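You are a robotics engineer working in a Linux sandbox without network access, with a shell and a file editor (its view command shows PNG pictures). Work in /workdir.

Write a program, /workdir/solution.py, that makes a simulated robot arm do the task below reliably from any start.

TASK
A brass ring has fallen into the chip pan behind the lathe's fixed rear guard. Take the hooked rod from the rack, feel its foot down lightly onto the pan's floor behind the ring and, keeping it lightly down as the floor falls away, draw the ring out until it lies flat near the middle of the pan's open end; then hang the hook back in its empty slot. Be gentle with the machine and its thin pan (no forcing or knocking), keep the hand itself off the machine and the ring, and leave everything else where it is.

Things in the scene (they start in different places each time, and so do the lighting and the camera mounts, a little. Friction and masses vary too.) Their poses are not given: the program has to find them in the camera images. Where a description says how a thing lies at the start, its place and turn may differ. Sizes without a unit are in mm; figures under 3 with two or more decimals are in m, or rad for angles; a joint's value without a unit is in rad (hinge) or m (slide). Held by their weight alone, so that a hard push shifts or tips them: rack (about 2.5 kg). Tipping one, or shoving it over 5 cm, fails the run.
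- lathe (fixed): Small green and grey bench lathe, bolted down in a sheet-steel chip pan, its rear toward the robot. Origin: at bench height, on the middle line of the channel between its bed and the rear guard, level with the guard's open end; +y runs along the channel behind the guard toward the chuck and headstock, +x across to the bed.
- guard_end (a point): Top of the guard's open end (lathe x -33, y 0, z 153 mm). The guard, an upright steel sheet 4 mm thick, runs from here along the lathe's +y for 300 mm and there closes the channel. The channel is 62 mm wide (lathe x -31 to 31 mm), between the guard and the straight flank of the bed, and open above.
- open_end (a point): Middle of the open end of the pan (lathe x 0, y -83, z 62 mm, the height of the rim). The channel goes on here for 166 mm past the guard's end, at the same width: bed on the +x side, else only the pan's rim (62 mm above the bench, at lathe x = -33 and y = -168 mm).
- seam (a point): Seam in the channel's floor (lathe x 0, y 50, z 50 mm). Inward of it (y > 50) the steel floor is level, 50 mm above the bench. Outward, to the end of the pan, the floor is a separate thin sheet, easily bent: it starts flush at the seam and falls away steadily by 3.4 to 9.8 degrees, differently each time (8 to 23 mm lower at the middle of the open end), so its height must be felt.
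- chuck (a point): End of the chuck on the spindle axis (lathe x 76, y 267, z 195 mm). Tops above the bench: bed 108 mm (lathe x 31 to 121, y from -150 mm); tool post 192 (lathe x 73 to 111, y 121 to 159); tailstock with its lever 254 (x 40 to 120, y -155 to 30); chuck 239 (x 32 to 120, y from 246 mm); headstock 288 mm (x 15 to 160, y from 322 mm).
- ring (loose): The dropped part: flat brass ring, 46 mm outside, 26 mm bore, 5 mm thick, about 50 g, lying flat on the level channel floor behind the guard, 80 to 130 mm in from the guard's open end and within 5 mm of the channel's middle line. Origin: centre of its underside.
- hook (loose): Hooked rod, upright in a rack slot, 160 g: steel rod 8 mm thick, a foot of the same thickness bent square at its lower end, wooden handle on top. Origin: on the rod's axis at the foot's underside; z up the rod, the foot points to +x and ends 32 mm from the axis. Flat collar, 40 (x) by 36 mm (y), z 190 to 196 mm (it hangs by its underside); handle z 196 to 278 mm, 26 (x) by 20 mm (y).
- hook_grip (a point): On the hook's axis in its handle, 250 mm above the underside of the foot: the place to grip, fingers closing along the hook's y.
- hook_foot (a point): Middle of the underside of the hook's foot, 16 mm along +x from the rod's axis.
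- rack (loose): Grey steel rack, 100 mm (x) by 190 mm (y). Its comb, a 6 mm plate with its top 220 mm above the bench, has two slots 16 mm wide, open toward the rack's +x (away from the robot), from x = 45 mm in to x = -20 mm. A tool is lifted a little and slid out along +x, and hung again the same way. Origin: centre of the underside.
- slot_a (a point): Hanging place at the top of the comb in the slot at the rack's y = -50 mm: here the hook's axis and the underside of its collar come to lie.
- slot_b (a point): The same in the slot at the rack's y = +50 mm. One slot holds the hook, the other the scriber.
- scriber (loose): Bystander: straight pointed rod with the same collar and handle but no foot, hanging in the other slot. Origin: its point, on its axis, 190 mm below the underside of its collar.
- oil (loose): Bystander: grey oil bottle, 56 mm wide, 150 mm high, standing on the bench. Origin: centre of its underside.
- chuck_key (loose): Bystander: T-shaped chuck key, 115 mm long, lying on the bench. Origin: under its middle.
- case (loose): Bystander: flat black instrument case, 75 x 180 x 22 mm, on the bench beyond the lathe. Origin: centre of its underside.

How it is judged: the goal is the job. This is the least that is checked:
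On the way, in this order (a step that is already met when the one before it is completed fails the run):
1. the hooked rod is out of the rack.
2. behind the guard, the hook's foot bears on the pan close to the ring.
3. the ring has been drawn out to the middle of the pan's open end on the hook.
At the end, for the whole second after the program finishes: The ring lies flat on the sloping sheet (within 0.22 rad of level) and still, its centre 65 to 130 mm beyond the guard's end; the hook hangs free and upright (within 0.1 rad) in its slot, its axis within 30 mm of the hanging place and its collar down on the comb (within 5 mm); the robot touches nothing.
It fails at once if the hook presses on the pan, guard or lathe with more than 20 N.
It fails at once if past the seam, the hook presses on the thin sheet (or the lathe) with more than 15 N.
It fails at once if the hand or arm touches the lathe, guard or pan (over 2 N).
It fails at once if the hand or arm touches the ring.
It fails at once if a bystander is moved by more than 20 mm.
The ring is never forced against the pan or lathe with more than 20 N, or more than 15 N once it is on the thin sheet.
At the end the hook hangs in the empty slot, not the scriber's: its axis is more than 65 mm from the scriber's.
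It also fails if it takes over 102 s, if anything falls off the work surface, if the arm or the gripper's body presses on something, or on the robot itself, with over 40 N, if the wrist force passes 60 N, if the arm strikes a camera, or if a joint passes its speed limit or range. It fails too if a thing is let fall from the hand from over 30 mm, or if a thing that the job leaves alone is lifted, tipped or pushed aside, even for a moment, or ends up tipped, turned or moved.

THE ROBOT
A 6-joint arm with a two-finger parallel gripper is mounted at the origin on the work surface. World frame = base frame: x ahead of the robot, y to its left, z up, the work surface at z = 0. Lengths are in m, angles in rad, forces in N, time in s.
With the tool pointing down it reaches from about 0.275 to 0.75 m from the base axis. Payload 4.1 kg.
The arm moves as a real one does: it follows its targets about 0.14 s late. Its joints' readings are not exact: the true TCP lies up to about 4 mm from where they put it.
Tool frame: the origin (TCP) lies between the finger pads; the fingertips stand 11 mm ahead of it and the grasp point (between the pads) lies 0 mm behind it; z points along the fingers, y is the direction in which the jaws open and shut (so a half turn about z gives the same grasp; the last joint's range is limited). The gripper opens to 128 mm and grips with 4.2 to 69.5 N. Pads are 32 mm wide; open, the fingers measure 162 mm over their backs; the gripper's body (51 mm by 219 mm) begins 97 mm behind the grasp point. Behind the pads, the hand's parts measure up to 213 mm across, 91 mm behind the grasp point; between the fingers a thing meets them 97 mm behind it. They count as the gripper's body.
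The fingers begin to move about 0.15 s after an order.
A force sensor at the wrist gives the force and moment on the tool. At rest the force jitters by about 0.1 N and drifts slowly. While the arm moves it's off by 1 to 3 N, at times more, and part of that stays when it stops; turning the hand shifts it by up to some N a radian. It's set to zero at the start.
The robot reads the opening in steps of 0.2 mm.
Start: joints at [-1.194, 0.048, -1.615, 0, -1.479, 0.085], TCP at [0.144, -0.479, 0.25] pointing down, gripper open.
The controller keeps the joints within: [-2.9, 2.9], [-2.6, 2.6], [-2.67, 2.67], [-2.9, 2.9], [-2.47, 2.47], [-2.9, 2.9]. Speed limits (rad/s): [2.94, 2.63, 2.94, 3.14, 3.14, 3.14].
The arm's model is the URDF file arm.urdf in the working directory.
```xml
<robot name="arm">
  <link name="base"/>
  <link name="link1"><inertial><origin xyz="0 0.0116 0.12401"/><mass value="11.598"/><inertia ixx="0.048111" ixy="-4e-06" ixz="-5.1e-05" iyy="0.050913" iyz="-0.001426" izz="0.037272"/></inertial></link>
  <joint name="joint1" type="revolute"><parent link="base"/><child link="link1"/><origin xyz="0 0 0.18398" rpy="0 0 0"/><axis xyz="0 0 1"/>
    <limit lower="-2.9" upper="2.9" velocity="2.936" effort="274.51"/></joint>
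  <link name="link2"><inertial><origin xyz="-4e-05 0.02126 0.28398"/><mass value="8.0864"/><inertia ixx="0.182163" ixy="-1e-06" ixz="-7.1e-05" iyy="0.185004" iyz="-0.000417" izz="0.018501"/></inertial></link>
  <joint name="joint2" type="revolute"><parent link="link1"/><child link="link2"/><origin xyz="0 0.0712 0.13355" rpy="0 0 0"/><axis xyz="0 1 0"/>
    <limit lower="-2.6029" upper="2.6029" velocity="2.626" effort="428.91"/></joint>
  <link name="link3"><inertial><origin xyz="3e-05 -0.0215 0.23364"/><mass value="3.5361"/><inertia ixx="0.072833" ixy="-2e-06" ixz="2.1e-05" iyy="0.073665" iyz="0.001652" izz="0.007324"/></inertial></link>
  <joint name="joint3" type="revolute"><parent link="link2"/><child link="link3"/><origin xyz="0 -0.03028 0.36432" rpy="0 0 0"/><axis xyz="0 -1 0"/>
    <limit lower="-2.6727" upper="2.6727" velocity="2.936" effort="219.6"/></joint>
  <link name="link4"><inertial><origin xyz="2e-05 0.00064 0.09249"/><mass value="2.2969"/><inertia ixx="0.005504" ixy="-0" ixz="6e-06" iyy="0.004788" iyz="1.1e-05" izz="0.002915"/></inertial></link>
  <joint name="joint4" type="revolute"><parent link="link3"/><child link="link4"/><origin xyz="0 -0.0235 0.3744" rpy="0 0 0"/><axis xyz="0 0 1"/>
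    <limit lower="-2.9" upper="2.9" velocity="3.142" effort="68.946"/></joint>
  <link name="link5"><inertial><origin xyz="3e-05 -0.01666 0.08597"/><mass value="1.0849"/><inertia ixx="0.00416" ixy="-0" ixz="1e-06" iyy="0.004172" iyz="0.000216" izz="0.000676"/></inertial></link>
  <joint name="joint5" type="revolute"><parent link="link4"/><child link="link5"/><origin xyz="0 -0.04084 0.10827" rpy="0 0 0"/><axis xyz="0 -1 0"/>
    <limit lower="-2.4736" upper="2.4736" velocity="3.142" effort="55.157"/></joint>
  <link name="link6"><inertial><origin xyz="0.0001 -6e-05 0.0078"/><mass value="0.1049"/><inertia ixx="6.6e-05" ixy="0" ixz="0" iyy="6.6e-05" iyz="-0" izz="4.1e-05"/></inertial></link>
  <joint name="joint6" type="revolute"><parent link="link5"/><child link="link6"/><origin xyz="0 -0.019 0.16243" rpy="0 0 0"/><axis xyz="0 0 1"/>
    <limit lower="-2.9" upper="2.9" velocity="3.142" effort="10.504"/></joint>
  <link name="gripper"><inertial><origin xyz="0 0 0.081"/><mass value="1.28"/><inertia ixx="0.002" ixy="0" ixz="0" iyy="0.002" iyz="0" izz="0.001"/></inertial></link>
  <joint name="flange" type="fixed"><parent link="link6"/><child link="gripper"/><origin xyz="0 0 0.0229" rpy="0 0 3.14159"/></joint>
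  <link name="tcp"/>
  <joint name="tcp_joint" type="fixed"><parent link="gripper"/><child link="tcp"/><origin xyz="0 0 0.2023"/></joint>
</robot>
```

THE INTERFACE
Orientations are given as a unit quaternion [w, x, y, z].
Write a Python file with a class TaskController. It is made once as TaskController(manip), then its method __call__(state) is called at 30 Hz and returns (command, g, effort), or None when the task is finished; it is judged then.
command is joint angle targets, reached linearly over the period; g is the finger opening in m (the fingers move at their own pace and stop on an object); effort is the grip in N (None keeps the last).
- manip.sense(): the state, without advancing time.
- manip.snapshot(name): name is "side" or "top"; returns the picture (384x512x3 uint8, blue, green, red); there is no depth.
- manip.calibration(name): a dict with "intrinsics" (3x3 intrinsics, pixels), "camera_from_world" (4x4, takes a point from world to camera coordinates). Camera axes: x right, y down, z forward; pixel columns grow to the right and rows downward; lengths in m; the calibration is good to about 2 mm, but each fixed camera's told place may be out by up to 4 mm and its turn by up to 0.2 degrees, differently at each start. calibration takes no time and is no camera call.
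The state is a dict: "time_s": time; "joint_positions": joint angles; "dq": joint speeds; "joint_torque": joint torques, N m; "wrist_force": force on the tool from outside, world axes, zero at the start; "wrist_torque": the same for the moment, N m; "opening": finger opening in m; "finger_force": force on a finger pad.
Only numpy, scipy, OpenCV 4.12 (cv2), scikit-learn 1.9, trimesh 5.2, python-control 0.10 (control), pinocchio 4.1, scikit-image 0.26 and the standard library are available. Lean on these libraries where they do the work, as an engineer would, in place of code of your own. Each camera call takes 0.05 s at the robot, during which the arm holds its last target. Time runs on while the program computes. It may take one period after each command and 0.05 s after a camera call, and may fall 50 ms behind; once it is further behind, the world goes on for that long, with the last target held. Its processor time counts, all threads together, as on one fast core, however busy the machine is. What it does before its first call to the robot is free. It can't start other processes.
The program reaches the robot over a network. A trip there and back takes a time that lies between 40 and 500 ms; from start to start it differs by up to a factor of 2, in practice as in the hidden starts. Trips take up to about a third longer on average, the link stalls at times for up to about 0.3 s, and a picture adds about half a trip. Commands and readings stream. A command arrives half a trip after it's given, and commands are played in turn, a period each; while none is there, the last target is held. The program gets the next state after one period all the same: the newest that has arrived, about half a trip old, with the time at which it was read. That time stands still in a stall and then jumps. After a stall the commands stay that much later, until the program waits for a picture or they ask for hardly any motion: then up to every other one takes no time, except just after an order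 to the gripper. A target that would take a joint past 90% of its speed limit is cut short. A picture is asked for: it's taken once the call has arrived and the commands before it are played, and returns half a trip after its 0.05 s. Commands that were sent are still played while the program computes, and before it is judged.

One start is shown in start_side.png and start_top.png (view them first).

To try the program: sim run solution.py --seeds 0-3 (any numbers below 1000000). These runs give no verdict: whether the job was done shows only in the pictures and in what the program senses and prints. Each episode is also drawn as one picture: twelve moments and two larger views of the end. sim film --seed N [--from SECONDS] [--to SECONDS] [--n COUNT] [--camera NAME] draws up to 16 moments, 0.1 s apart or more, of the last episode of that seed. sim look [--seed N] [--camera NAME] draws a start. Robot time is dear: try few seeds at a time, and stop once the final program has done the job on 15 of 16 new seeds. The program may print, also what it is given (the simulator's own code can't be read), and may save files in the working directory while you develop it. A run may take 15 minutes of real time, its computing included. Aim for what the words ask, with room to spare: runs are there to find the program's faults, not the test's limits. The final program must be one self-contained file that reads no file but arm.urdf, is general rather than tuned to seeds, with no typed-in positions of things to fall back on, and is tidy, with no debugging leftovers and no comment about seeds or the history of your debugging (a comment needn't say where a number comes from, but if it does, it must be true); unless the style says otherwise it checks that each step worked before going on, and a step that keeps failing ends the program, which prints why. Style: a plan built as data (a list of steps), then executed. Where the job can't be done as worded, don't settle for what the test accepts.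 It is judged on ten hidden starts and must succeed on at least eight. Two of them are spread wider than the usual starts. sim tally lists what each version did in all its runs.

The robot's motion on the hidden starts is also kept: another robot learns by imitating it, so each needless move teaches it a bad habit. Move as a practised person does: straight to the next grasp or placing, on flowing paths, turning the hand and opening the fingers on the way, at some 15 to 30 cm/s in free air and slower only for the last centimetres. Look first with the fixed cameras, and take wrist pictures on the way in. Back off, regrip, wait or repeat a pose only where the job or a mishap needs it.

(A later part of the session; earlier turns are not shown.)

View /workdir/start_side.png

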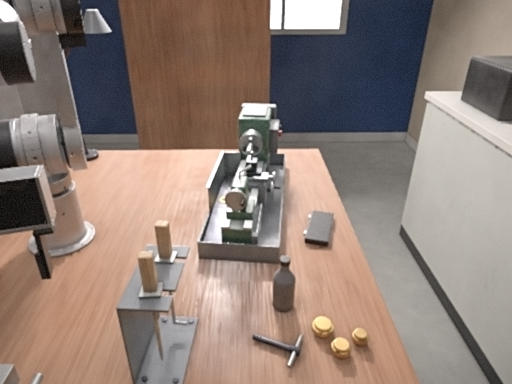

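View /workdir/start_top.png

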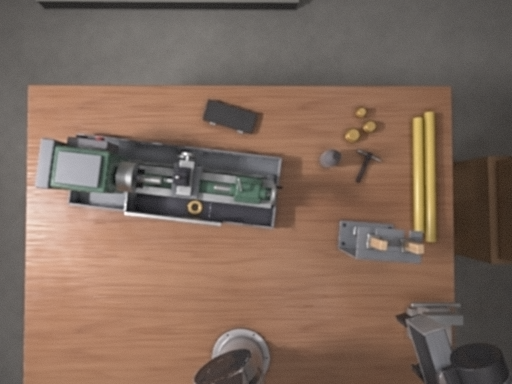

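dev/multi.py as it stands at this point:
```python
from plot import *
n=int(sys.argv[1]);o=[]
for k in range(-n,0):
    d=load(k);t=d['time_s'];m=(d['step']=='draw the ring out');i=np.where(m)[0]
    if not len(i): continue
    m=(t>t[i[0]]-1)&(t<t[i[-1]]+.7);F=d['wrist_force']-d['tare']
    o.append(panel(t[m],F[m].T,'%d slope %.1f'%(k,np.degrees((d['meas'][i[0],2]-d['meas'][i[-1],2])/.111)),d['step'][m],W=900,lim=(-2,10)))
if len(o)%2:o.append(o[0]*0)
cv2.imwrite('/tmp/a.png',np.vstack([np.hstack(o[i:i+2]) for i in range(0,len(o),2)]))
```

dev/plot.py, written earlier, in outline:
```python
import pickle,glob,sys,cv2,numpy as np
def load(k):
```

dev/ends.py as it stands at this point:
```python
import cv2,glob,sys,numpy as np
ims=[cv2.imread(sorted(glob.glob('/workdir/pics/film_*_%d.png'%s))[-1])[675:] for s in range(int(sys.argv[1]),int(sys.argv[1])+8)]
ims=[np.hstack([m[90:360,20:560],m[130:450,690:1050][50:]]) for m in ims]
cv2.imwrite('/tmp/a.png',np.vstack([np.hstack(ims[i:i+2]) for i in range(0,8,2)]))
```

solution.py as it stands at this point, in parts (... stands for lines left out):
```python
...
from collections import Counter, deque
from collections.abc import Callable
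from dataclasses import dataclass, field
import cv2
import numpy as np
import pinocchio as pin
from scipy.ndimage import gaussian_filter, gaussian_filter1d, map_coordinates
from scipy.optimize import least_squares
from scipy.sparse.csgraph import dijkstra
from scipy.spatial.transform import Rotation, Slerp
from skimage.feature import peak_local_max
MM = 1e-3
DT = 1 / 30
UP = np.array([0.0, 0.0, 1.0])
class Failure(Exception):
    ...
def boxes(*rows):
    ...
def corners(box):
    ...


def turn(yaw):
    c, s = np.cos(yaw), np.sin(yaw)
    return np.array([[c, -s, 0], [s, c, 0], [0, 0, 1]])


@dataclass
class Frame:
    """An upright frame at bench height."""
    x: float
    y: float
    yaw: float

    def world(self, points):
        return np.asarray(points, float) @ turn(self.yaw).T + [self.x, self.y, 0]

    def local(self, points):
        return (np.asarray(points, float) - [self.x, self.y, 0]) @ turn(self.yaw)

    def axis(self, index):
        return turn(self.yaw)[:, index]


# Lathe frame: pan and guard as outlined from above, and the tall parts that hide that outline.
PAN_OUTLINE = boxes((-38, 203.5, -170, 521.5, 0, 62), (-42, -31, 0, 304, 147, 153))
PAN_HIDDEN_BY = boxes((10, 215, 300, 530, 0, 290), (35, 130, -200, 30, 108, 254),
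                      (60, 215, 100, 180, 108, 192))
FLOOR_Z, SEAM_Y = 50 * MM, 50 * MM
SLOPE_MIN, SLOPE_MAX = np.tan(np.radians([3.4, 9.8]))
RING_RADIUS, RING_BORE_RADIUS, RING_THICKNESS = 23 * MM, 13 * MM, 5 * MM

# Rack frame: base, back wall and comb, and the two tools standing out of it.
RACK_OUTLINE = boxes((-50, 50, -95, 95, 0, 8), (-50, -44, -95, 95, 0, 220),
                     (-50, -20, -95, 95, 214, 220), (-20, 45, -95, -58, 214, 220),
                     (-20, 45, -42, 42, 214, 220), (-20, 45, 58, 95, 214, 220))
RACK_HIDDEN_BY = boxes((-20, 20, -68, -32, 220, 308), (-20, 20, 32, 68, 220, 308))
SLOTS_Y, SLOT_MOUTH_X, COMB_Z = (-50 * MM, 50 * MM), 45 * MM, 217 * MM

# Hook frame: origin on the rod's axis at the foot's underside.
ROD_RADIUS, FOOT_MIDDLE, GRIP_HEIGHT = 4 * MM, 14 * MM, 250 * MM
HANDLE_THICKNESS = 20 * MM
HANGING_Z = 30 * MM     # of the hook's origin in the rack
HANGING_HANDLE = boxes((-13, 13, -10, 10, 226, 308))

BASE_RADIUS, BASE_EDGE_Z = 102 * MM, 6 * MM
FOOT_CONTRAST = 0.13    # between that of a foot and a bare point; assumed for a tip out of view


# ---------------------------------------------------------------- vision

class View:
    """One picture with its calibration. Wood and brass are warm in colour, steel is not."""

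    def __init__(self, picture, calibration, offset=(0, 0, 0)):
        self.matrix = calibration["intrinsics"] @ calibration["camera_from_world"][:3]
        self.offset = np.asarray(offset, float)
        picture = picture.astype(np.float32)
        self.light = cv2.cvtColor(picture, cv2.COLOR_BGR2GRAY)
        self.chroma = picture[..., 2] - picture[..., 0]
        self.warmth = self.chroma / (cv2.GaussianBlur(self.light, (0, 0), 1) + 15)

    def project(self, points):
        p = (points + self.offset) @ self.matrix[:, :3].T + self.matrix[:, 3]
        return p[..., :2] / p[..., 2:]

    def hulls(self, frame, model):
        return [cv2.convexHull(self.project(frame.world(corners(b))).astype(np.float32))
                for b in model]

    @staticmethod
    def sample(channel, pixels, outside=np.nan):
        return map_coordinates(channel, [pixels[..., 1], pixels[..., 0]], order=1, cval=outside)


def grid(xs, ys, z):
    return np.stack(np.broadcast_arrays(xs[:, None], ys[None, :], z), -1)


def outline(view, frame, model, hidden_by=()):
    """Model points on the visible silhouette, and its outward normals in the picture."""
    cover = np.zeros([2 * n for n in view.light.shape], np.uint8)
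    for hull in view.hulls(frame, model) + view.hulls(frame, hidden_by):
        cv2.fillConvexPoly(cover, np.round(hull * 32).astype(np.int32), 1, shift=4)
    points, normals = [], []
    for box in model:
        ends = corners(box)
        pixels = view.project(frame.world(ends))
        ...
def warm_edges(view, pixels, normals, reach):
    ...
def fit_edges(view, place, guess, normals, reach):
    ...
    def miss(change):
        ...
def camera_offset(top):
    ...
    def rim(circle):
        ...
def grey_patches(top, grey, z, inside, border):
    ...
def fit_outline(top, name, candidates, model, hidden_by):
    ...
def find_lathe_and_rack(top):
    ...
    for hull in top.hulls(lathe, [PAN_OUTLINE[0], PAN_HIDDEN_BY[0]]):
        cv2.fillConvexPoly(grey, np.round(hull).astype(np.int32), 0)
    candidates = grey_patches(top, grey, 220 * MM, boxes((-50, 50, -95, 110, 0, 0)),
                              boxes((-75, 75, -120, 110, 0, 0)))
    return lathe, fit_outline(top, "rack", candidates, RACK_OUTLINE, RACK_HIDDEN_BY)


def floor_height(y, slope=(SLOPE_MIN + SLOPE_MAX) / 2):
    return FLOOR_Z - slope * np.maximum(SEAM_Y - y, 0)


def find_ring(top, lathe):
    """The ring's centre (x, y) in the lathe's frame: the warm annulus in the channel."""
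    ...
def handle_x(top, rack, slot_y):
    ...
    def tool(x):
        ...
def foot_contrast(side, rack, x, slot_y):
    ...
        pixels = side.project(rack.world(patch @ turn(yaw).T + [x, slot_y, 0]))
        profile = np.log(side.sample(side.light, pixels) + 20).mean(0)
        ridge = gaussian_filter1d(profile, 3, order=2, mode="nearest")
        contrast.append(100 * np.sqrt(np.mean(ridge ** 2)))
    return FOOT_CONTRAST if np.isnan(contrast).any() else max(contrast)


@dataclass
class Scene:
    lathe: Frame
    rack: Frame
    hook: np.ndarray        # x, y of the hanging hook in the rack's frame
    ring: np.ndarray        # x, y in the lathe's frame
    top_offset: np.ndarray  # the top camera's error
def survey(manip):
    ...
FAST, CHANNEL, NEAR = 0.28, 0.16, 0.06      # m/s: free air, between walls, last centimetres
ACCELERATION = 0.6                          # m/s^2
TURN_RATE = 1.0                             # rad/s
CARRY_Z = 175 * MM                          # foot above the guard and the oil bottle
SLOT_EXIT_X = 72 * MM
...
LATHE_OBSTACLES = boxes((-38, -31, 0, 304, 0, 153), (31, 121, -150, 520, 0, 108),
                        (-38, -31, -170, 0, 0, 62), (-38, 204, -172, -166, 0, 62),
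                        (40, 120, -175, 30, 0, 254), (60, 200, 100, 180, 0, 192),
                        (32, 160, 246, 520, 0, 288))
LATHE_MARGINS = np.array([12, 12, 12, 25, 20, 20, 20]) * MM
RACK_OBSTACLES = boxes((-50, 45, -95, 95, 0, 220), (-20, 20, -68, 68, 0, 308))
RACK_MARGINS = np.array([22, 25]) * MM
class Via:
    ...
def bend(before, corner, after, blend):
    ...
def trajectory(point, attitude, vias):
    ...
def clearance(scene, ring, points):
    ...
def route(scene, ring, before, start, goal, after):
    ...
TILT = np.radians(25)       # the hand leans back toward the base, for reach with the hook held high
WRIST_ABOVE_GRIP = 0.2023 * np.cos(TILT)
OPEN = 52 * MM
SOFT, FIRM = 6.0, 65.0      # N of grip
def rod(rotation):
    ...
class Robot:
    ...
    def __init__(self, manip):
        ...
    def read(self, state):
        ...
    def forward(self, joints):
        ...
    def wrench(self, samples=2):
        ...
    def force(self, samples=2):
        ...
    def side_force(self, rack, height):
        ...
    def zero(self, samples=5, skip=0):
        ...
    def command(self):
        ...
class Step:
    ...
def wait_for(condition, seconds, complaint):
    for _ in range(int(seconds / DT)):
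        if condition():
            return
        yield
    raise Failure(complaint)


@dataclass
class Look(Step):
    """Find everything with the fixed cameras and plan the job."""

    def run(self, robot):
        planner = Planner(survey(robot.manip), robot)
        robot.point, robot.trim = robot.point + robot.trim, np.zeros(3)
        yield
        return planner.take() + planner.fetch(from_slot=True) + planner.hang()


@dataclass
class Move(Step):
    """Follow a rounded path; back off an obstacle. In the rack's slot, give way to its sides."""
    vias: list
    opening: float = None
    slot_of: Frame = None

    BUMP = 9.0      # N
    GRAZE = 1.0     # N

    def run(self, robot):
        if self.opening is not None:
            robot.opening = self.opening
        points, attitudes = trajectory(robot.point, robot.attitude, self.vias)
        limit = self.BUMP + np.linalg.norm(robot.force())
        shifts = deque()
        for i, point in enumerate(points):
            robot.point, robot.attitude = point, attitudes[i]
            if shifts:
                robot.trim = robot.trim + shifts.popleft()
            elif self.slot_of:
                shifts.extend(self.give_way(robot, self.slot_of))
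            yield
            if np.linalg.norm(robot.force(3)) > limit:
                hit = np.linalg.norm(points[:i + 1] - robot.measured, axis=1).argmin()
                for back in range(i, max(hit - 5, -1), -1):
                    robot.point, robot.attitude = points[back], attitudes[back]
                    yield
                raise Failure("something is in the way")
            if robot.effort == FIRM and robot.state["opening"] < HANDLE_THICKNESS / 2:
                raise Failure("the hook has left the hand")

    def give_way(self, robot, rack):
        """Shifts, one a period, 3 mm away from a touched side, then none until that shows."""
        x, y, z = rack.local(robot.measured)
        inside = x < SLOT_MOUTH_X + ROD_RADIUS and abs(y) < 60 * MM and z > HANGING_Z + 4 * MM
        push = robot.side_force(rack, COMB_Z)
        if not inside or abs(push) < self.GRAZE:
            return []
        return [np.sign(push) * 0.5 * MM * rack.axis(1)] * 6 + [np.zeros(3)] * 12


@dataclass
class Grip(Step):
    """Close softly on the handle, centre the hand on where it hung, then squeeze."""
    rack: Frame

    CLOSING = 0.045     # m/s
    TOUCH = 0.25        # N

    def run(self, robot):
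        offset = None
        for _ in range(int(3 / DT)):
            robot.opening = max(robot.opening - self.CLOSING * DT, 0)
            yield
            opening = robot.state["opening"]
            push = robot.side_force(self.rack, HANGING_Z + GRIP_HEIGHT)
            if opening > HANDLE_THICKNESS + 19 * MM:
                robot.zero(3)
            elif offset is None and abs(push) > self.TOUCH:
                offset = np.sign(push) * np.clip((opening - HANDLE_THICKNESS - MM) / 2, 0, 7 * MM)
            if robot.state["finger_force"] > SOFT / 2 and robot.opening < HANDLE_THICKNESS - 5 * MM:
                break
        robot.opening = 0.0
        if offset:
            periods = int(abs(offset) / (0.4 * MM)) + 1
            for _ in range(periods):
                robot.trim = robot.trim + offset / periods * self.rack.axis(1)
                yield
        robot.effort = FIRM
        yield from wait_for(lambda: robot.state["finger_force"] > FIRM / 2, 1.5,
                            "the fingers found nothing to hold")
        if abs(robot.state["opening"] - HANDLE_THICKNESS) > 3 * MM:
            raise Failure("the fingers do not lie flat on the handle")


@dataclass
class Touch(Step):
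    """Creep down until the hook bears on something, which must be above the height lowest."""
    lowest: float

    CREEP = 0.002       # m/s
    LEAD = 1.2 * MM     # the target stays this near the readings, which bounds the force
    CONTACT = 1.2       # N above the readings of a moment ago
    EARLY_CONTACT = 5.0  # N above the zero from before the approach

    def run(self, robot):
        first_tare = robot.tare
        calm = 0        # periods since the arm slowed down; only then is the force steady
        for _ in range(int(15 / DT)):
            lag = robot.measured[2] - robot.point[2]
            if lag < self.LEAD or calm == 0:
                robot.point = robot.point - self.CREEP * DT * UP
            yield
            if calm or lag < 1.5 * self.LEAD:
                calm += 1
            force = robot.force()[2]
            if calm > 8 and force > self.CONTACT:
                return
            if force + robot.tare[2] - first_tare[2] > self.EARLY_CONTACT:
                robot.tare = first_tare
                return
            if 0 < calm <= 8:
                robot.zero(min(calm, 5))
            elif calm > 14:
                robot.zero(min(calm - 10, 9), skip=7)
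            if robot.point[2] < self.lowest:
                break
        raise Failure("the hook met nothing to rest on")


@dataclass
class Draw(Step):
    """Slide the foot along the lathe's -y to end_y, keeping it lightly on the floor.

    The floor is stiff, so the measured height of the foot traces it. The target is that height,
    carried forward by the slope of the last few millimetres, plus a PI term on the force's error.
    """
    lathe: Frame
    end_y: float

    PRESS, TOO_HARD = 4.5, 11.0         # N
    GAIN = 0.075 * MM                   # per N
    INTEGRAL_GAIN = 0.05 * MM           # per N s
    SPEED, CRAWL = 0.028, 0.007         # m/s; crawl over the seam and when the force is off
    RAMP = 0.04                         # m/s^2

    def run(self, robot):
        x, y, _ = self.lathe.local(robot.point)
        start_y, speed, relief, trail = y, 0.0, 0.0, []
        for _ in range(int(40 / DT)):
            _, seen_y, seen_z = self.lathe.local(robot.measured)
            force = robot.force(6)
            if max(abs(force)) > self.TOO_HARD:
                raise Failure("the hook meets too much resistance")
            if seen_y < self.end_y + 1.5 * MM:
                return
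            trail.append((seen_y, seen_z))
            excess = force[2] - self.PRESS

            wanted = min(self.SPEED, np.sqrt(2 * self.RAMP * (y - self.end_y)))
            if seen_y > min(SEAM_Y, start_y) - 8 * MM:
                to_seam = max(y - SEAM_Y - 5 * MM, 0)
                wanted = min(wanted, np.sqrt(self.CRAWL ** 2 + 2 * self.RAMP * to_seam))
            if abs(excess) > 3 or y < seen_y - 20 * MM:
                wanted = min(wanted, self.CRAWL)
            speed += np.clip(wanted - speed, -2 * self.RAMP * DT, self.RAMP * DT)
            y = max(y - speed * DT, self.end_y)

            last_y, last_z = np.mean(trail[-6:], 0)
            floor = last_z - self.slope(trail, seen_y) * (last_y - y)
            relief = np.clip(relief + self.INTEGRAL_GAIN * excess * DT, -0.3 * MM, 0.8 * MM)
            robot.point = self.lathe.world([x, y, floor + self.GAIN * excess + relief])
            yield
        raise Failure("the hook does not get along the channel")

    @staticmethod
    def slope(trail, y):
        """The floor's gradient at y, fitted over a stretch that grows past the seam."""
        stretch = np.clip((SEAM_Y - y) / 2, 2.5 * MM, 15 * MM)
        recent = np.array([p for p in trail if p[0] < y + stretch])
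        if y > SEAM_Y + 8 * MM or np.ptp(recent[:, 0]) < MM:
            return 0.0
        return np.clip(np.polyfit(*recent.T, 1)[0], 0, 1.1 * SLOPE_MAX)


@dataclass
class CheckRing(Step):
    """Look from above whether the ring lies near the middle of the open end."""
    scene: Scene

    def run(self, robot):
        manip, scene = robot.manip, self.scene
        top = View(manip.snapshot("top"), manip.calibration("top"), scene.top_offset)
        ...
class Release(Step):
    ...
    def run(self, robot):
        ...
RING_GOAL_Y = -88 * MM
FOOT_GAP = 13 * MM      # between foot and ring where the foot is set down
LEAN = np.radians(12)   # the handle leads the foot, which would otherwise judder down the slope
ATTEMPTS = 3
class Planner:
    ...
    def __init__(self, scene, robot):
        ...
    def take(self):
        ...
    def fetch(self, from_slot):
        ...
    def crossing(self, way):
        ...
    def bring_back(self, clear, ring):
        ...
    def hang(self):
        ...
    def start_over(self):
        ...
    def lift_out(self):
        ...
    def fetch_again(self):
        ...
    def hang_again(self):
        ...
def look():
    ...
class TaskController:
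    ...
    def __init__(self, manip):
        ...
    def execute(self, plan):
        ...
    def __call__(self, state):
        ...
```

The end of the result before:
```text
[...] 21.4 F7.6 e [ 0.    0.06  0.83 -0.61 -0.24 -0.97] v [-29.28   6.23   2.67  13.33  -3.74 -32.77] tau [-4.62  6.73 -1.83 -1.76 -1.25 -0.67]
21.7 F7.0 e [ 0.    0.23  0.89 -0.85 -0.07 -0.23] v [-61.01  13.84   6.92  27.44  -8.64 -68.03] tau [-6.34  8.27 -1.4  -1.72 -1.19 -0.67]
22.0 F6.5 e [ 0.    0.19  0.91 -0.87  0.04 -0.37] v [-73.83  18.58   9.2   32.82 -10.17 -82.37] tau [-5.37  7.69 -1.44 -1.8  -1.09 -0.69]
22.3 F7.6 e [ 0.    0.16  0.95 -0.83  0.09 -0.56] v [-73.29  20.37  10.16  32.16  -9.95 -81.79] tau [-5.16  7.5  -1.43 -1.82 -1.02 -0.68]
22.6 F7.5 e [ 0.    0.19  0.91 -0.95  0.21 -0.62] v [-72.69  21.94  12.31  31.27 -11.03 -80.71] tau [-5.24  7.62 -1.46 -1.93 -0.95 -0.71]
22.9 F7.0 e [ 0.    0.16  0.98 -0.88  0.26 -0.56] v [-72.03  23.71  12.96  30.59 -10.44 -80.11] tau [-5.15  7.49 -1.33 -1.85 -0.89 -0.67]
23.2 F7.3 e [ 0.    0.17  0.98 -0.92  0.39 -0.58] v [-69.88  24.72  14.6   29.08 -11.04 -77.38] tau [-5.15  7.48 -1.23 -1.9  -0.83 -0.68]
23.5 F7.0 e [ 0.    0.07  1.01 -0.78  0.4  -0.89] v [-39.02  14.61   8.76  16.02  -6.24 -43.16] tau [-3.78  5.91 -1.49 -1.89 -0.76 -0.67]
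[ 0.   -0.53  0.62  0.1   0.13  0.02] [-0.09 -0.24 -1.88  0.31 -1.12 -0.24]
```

```bash
cd /workdir; python - <<'E'
s=open('solution.py').read()
def rep(a,b):
    global s
    assert a in s,a
    s=s.replace(a,b)
rep("""    carried forward by the slope of the last few millimetres, plus a PI term on the force's error.
""","""    carried forward along the fitted slope and corrected by the force's error. Joint friction can
    leave the arm pressing too hard; a relief that builds up over time lifts it off again.
""")
rep("PRESS, TOO_HARD = 4.5, 11.0         # N","PRESS, HEAVY, TOO_HARD = 4.0, 5.5, 11.5     # N")
rep("    GAIN = 0.075 * MM                   # per N\n    INTEGRAL_GAIN = 0.05 * MM           # per N s\n","    GAIN = 0.08 * MM            # per N\n    RELIEF_RATE = 0.18 * MM     # per N s above HEAVY\n")
rep("SPEED, CRAWL = 0.028, 0.007         # m/s; crawl over the seam and when the force is off\n    RAMP = 0.04                         # m/s^2","SPEED, CRAWL = 0.028, 0.008  # m/s; crawl over the seam and when the force is off\n    RAMP = 0.04                 # m/s^2")
a=s.index("            last_y, last_z = np.mean");b=s.index("            yield\n        raise Failure(\"the hook does not get along")
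s=s[:a]+'''            slope = self.slope(np.array(trail))
            last_y, last_z = np.transpose(trail[-6:])
            floor = floor_height(y, slope) + np.mean(last_z - floor_height(last_y, slope))
            relief = np.clip(relief + self.RELIEF_RATE * (force[2] - self.HEAVY) * DT, 0, 2 * MM)
            robot.point = self.lathe.world([x, y, floor + self.GAIN * excess + relief])
'''+s[b:]
a=s.index("    @staticmethod\n    def slope");b=s.index("@dataclass\nclass CheckRing")
s=s[:a]+'''    @staticmethod
    def slope(trail):
        """The sheet's gradient over the last 30 mm; the middle of its range until it is felt."""
        on_sheet = trail[trail[:, 0] < min(SEAM_Y, trail[-1, 0] + 30 * MM)]
        if len(on_sheet) < 2:
            return SLOPE_MID
        y, z = (on_sheet - on_sheet.mean(0)).T
        doubt = (3 * MM) ** 2
        return np.clip((y @ z + doubt * SLOPE_MID) / (y @ y + doubt),
                       0.8 * SLOPE_MIN, 1.1 * SLOPE_MAX)


'''+s[b:]
rep("SLOPE_MIN, SLOPE_MAX = np.tan(np.radians([3.4, 9.8]))","SLOPE_MIN, SLOPE_MID, SLOPE_MAX = np.tan(np.radians([3.4, 6.6, 9.8]))")
rep("slope=(SLOPE_MIN + SLOPE_MAX) / 2","slope=SLOPE_MID")
open('solution.py','w').write(s)
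E
cat solution.py dev/logtail.py > dev/try.py; sim run dev/try.py --seeds 2003 | grep -v drawn; sim run dev/try.py --seeds 3 | grep -v drawn; sim run dev/try.py --seeds 102-103 | grep -v drawn; cd dev; python multi.py 4
```

View /tmp/a.png

```text
seed 2003: ran (31.31 s, 0.22 s of it while the program computed)
  peaks (forces smoothed over 0.04 s; joint_speed as a share of its limit): {'wrist_N': 6.11, 'joint_speed': 0.33}
  printed:
    end 29.875 withdraw the hand ring [-0.005 -0.088] trim [0.0002 0.0035 0.    ]
1 run
seed 3: ran (31.69 s, 0.17 s of it while the program computed)
  peaks (forces smoothed over 0.04 s; joint_speed as a share of its limit): {'wrist_N': 5.08, 'joint_speed': 0.28}
  printed:
    end 30.2083 withdraw the hand ring [ 0.002 -0.086] trim [0.0001 0.0035 0.    ]
1 run
seed 102: ran (30.59 s, 0.17 s of it while the program computed)
  peaks (forces smoothed over 0.04 s; joint_speed as a share of its limit): {'wrist_N': 5.28, 'joint_speed': 0.35}
  printed:
    end 29.1167 withdraw the hand ring [-0.007 -0.085] trim [-0.0003  0.0035  0.    ]
seed 103: ran (30.63 s, 0.22 s of it while the program computed)
  peaks (forces smoothed over 0.04 s; joint_speed as a share of its limit): {'wrist_N': 4.66, 'joint_speed': 0.29}
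  printed:
    end 29.175 withdraw the hand ring [-0.004 -0.089] trim [0.     0.0018 0.    ]
2 run
```

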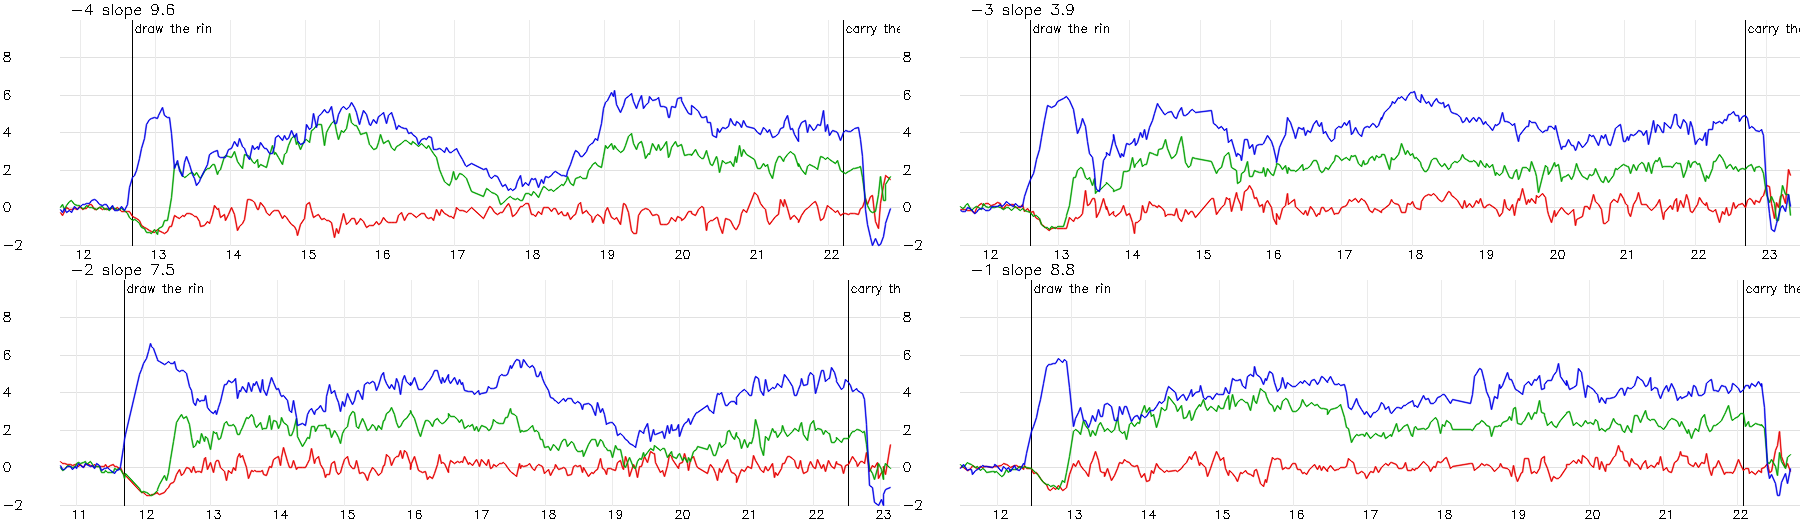

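```bash
cd /workdir/dev; python -c "
from plot import *
np.set_printoptions(precision=2,suppress=True,linewidth=250)
for k in range(-18,0):
    d=load(k);m=(d['step']=='grip the hook')&(d['opening']<.04)&(d['finger_force']<3);a=d['scene']['rack']['yaw']
    p=((d['wrist_torque']-d['mtare'])@[np.cos(a),np.sin(a),0])/.183
    print(k,'%.1f'%(d['trim'][-1,1]*1e3),' '.join('%.0f:%.2f'%x for x in zip(d['opening'][m][-17:]*1e3,p[m][-17:])))
"
```

```text
-18 1.8 38:0.03 36:-0.03 35:0.04 34:-0.02 32:0.05 31:0.04 29:0.05 28:0.01 28:0.01 28:0.01 25:1.42 22:0.13 21:1.08
-17 3.5 39:-0.05 37:-0.04 36:-0.02 34:-0.00 33:-0.01 31:-0.02 29:-0.01 29:0.01 28:0.76 26:0.96 24:1.04 24:1.04 24:1.04 24:1.04
-16 1.0 38:0.01 37:-0.02 37:-0.02 37:-0.02 37:-0.02 31:-0.01 29:-0.04 28:-0.03 26:-0.02 25:-0.01 23:1.12 22:1.21
-15 3.7 38:0.01 38:-0.01 36:0.04 35:-0.02 33:0.03 32:0.05 30:0.01 28:0.99 28:1.02 26:0.87 24:0.63 23:0.53 21:0.36
-14 1.0 40:0.03 38:-0.02 36:-0.03 34:0.03 33:-0.02 31:0.02 30:0.02 29:0.01 28:-0.03 26:-0.03 25:-0.02 23:1.42 21:1.43
-13 1.9 40:-0.02 38:0.01 36:0.02 35:-0.07 33:-0.03 32:-0.01 30:-0.10 29:-0.09 28:-0.13 26:-0.08 25:1.57 24:1.05 21:1.88
-12 3.5 0:0.04 0:0.05 0:0.04 0:0.03 0:0.04 38:-0.07 36:-0.02 35:-0.04 34:-0.05 32:-0.04 31:-0.09 29:-0.05 28:-0.12 26:-0.08 25:-0.05 23:1.21 22:0.36
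-11 1.9 40:0.01 38:-0.04 36:0.02 35:-0.00 34:-0.04 32:-0.05 30:-0.06 29:0.00 28:-0.03 26:-0.04 25:1.33 23:1.05 21:1.23
-10 2.9 40:0.01 38:0.01 37:0.00 36:-0.01 35:-0.02 33:-0.02 31:-0.01 30:0.00 28:-0.06 27:0.65 25:0.93 24:0.74 22:1.17 21:1.08
-9 0.5 39:0.01 38:-0.03 36:0.00 35:0.02 33:0.01 32:-0.01 30:-0.02 29:-0.02 29:-0.02 29:-0.02 29:-0.02 29:-0.02 22:0.56
-8 0.5 39:0.01 38:-0.03 36:0.00 35:0.02 33:0.01 32:-0.01 30:-0.02 29:-0.02 29:-0.02 29:-0.02 29:-0.02 29:-0.02 22:0.56
-7 1.8 38:0.03 36:-0.03 35:0.04 34:-0.02 32:0.05 31:0.04 29:0.05 28:0.01 28:0.01 28:0.01 25:1.42 22:0.13 21:1.08
-6 3.8 40:-0.01 39:0.00 38:0.05 36:0.02 34:0.06 34:-0.03 34:-0.03 34:-0.03 30:0.02 29:1.19 25:0.79 24:0.77 22:0.80 21:0.58 21:0.58 21:0.47
-5 1.0 38:0.01 37:-0.02 37:-0.02 37:-0.02 37:-0.02 31:-0.01 29:-0.04 28:-0.03 26:-0.02 25:-0.01 23:1.12 22:1.21
-4 3.5 39:0.01 38:-0.03 36:0.00 35:0.02 33:0.01 32:-0.01 30:-0.02 29:-0.02 29:-0.02 29:-0.02 29:-0.02 29:-0.02 22:0.56
-3 3.5 39:0.01 38:0.04 36:0.02 35:0.02 33:-0.02 32:0.02 31:-0.01 29:-0.01 28:0.95 26:1.29 25:1.40 23:1.52
-2 3.5 39:-0.05 37:-0.04 36:-0.02 34:-0.00 33:-0.01 31:-0.02 29:-0.01 29:0.01 28:0.76 26:0.96 24:1.04 24:1.04 24:1.04 24:1.04
-1 1.8 39:-0.03 38:0.02 36:0.03 35:0.03 33:0.03 32:-0.02 31:-0.03 31:-0.03 29:0.02 27:-0.05 25:1.48 24:0.89 22:0.07 21:0.57
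```

```bash
cd /workdir; python - <<'E'
s=open('solution.py').read()
def rep(a,b):
    global s
    assert a in s,a
    s=s.replace(a,b)
rep("        offset = None\n        for _ in range(int(3 / DT)):\n","        offset, opening = None, robot.state[\"opening\"]\n        for _ in range(int(3 / DT)):\n")
rep("            opening = robot.state[\"opening\"]\n            push","            before, opening = opening, robot.state[\"opening\"]\n            push")
rep("""                offset = np.sign(push) * np.clip((opening - HANDLE_THICKNESS - MM) / 2, 0, 7 * MM)
""","""                # One finger touches first; the gap still left is twice the hand's offset.
                gap = (before + opening) / 2 - HANDLE_THICKNESS - 1.7 * MM
                offset = np.sign(push) * np.clip(gap / 2, 0, 7 * MM)
""")
open('solution.py','w').write(s)
E
awk 'length>100' solution.py; sim run solution.py --seeds 3000-3007 | grep -v drawn; python dev/ends.py 3000
```

View /tmp/a.png

```text
seed 3000: ran (30.61 s, 0.19 s of it while the program computed)
  peaks (forces smoothed over 0.04 s; joint_speed as a share of its limit): {'wrist_N': 6.71, 'joint_speed': 0.26}
seed 3001: ran (30.71 s, 0.21 s of it while the program computed)
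  peaks (forces smoothed over 0.04 s; joint_speed as a share of its limit): {'wrist_N': 5.79, 'joint_speed': 0.3}
seed 3002: ran (29.92 s, 0.23 s of it while the program computed)
  peaks (forces smoothed over 0.04 s; joint_speed as a share of its limit): {'wrist_N': 5.06, 'joint_speed': 0.33}
seed 3003: ran (31.48 s, 0.2 s of it while the program computed)
  peaks (forces smoothed over 0.04 s; joint_speed as a share of its limit): {'wrist_N': 5.82, 'joint_speed': 0.32}
seed 3004: ran (33.06 s, 0.14 s of it while the program computed)
  peaks (forces smoothed over 0.04 s; joint_speed as a share of its limit): {'wrist_N': 5.6, 'joint_speed': 0.31}
seed 3005: ran (31.46 s, 0.27 s of it while the program computed)
  peaks (forces smoothed over 0.04 s; joint_speed as a share of its limit): {'wrist_N': 7.79, 'joint_speed': 0.27}
seed 3006: ran (31.0 s, 0.2 s of it while the program computed)
  peaks (forces smoothed over 0.04 s; joint_speed as a share of its limit): {'wrist_N': 6.08, 'joint_speed': 0.33}
seed 3007: ran (30.78 s, 0.16 s of it while the program computed)
  peaks (forces smoothed over 0.04 s; joint_speed as a share of its limit): {'wrist_N': 6.39, 'joint_speed': 0.29}
8 run
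```

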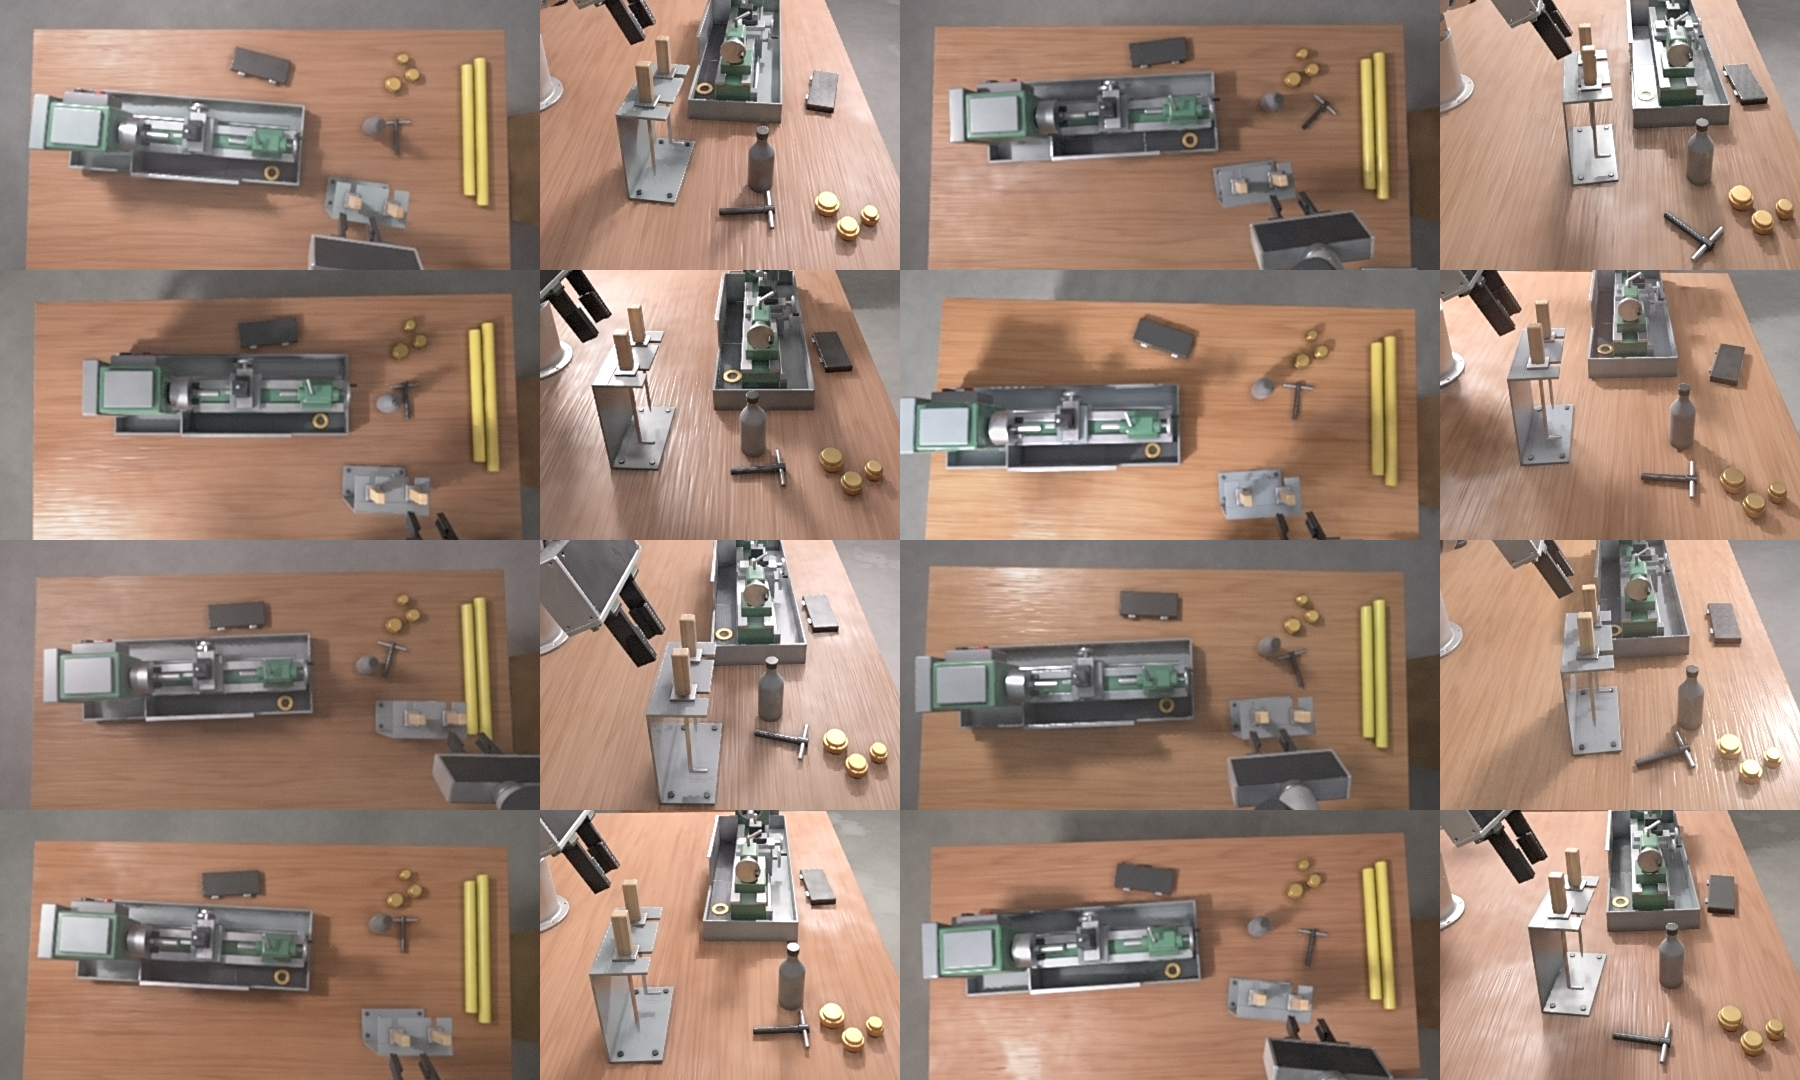

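```bash
cd /workdir; sim run solution.py --seeds 3008-3015 | grep -v drawn; python dev/ends.py 3008; sim tally solution.py | tail -30; grep -n "print(" solution.py; python - <<'E'
import re
s=open('solution.py').read()
print([n for n in set(re.findall(r'\b[A-Za-z_]{3,}\b',"\n".join(l for l in s.splitlines() if re.match(r'(from|import|def |class |[A-Z_, ]+ =)',l) ))) if len(re.findall(r'\b'+n+r'\b',s))==1])
E
```

View /tmp/a.png

```text
seed 3008: ran (29.52 s, 0.17 s of it while the program computed)
  peaks (forces smoothed over 0.04 s; joint_speed as a share of its limit): {'wrist_N': 6.6, 'joint_speed': 0.34}
seed 3009: ran (30.21 s, 0.16 s of it while the program computed)
  peaks (forces smoothed over 0.04 s; joint_speed as a share of its limit): {'wrist_N': 5.18, 'joint_speed': 0.3}
seed 3010: ran (32.72 s, 0.32 s of it while the program computed)
  peaks (forces smoothed over 0.04 s; joint_speed as a share of its limit): {'wrist_N': 6.71, 'joint_speed': 0.31}
seed 3011: ran (30.25 s, 0.3 s of it while the program computed)
  peaks (forces smoothed over 0.04 s; joint_speed as a share of its limit): {'wrist_N': 5.56, 'joint_speed': 0.32}
seed 3012: ran (30.2 s, 0.13 s of it while the program computed)
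  peaks (forces smoothed over 0.04 s; joint_speed as a share of its limit): {'wrist_N': 5.31, 'joint_speed': 0.35}
seed 3013: ran (32.04 s, 0.18 s of it while the program computed)
  peaks (forces smoothed over 0.04 s; joint_speed as a share of its limit): {'wrist_N': 5.69, 'joint_speed': 0.29}
seed 3014: ran (31.87 s, 0.16 s of it while the program computed)
  peaks (forces smoothed over 0.04 s; joint_speed as a share of its limit): {'wrist_N': 5.37, 'joint_speed': 0.3}
seed 3015: ran (31.08 s, 0.17 s of it while the program computed)
  peaks (forces smoothed over 0.04 s; joint_speed as a share of its limit): {'wrist_N': 6.13, 'joint_speed': 0.29}
8 run
versions 1-2: 21 runs
version 3, dev/try.py: 4 runs, on seeds 2-5; peak wrist force 7 N, highest fall 0 mm, largest shift of a thing to be left alone 0 mm
version 4, dev/try.py: 2 runs, on seeds 2-3; peak wrist force 7 N, highest fall 0 mm, largest shift of a thing to be left alone 0 mm
version 5, dev/try.py: 1 runs, on seeds 2; peak wrist force 6 N, highest fall 0 mm, largest shift of a thing to be left alone 0 mm
version 6, dev/try.py: 2 runs, on seeds 2-3; peak wrist force 6 N, highest fall 0 mm, largest shift of a thing to be left alone 0 mm
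version 7, dev/try.py: 6 runs, on seeds 100-105; peak wrist force 7 N, highest fall 0 mm, largest shift of a thing to be left alone 0 mm
version 8, dev/try.py: 1 runs, on seeds 106; peak wrist force 6 N, highest fall 0 mm, largest shift of a thing to be left alone 0 mm
version 9, dev/try.py: 2 runs, on seeds 3,106; peak wrist force 6 N, highest fall 0 mm, largest shift of a thing to be left alone 0 mm
version 10, solution.py: 8 runs, on seeds 2000-2007; peak wrist force 8 N, highest fall 0 mm, largest shift of a thing to be left alone 0 mm
version 11, dev/try.py: 1 runs, on seeds 2003; peak wrist force 8 N, highest fall 0 mm, largest shift of a thing to be left alone 0 mm
version 12, dev/try.py: 4 runs, on seeds 101-103,2003; peak wrist force 10 N, highest fall 0 mm, largest shift of a thing to be left alone 0 mm
version 13, dev/try.py: 4 runs, on seeds 3,102-103,2003; peak wrist force 6 N, highest fall 0 mm, largest shift of a thing to be left alone 0 mm
version 14, solution.py as it stands: 16 runs, on seeds 3000-3015; peak wrist force 8 N, highest fall 0 mm, largest shift of a thing to be left alone 0 mm
836:                print(f"{step.name}: {failure}; {'trying again' if retry else 'giving up'}")
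848:            print(f"stopped: {failure}")
['centimetres', 'csgraph', 'bare', 'TaskController', 'ago', 'numpy', 'sparse', 'spatial', 'abc', 'would', 'air', 'approach', 'otherwise', 'judder', 'pinocchio', 'optimize', 'crawl', 'bottle', 'ndimage', 'feature', 'Exception', 'bounds', 'transform', 'seam', 'rad', 'leans', 'oil', 'leads', 'dataclasses', 'tan', 'skimage', 'when', 'tip', 'assumed', 'walls', 'held']
```

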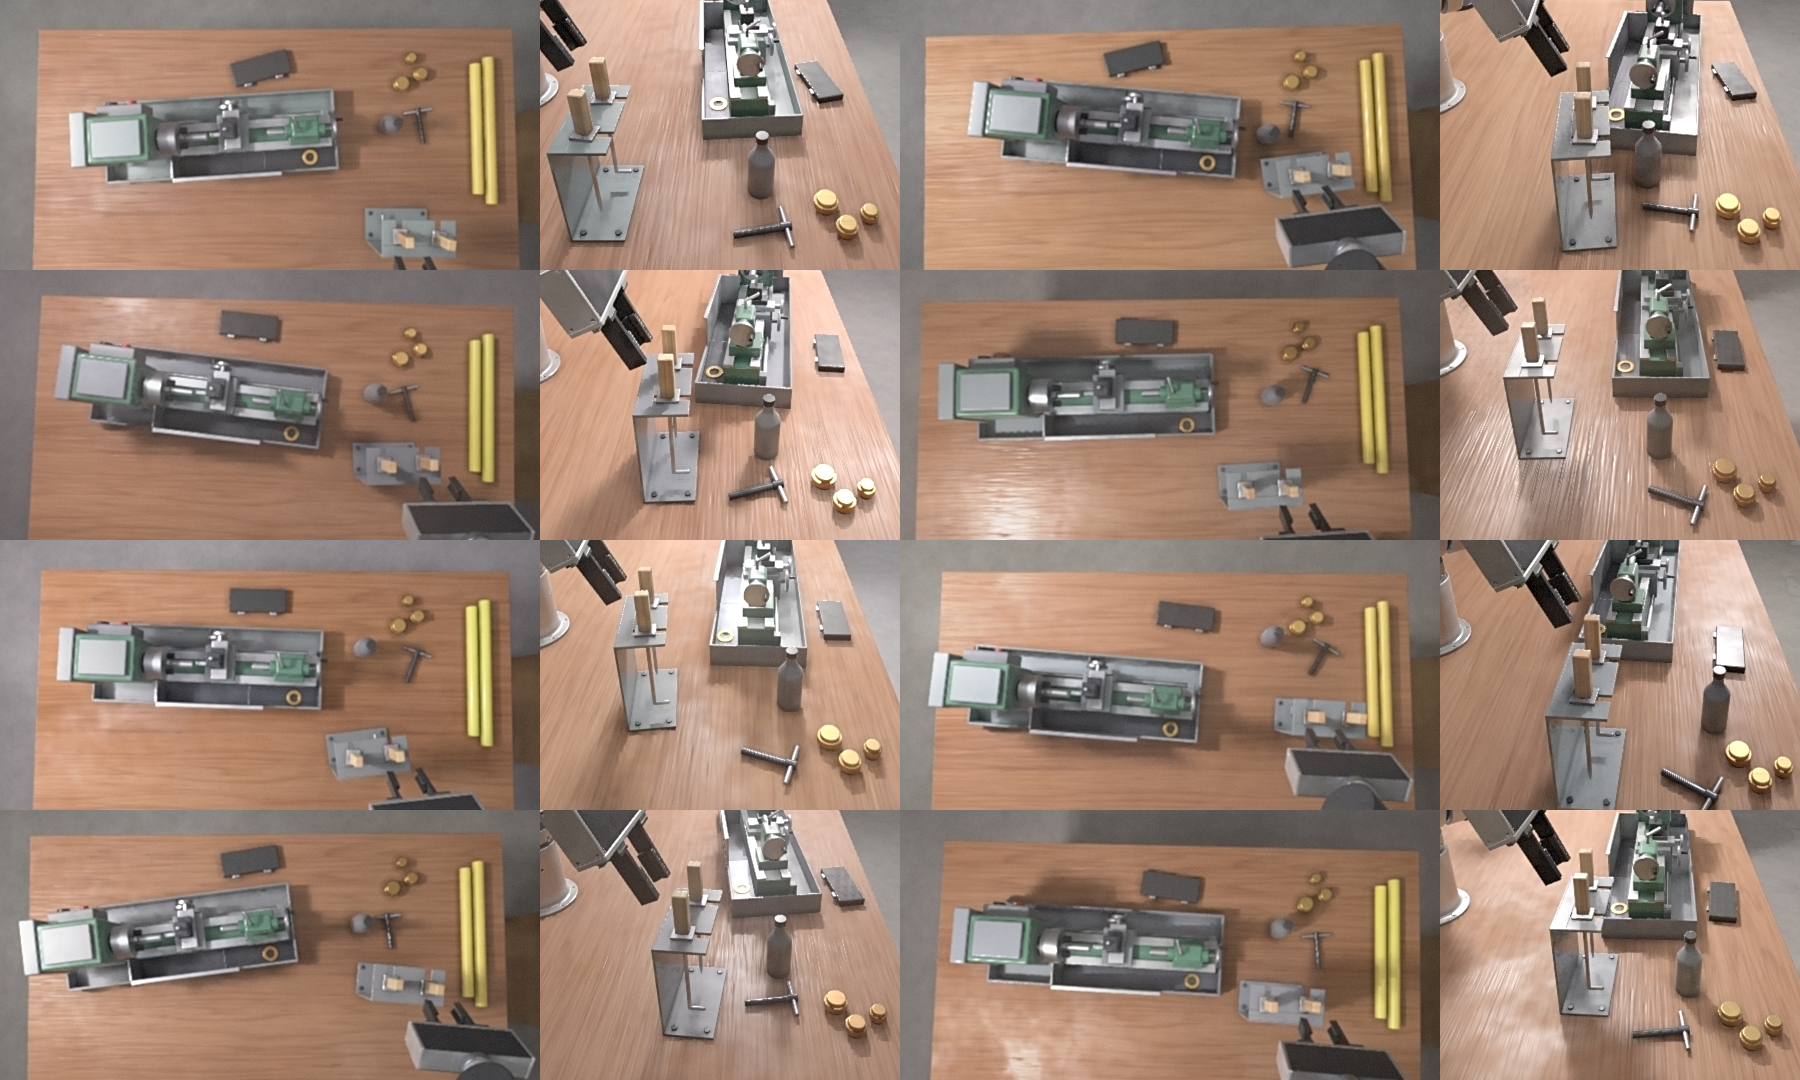

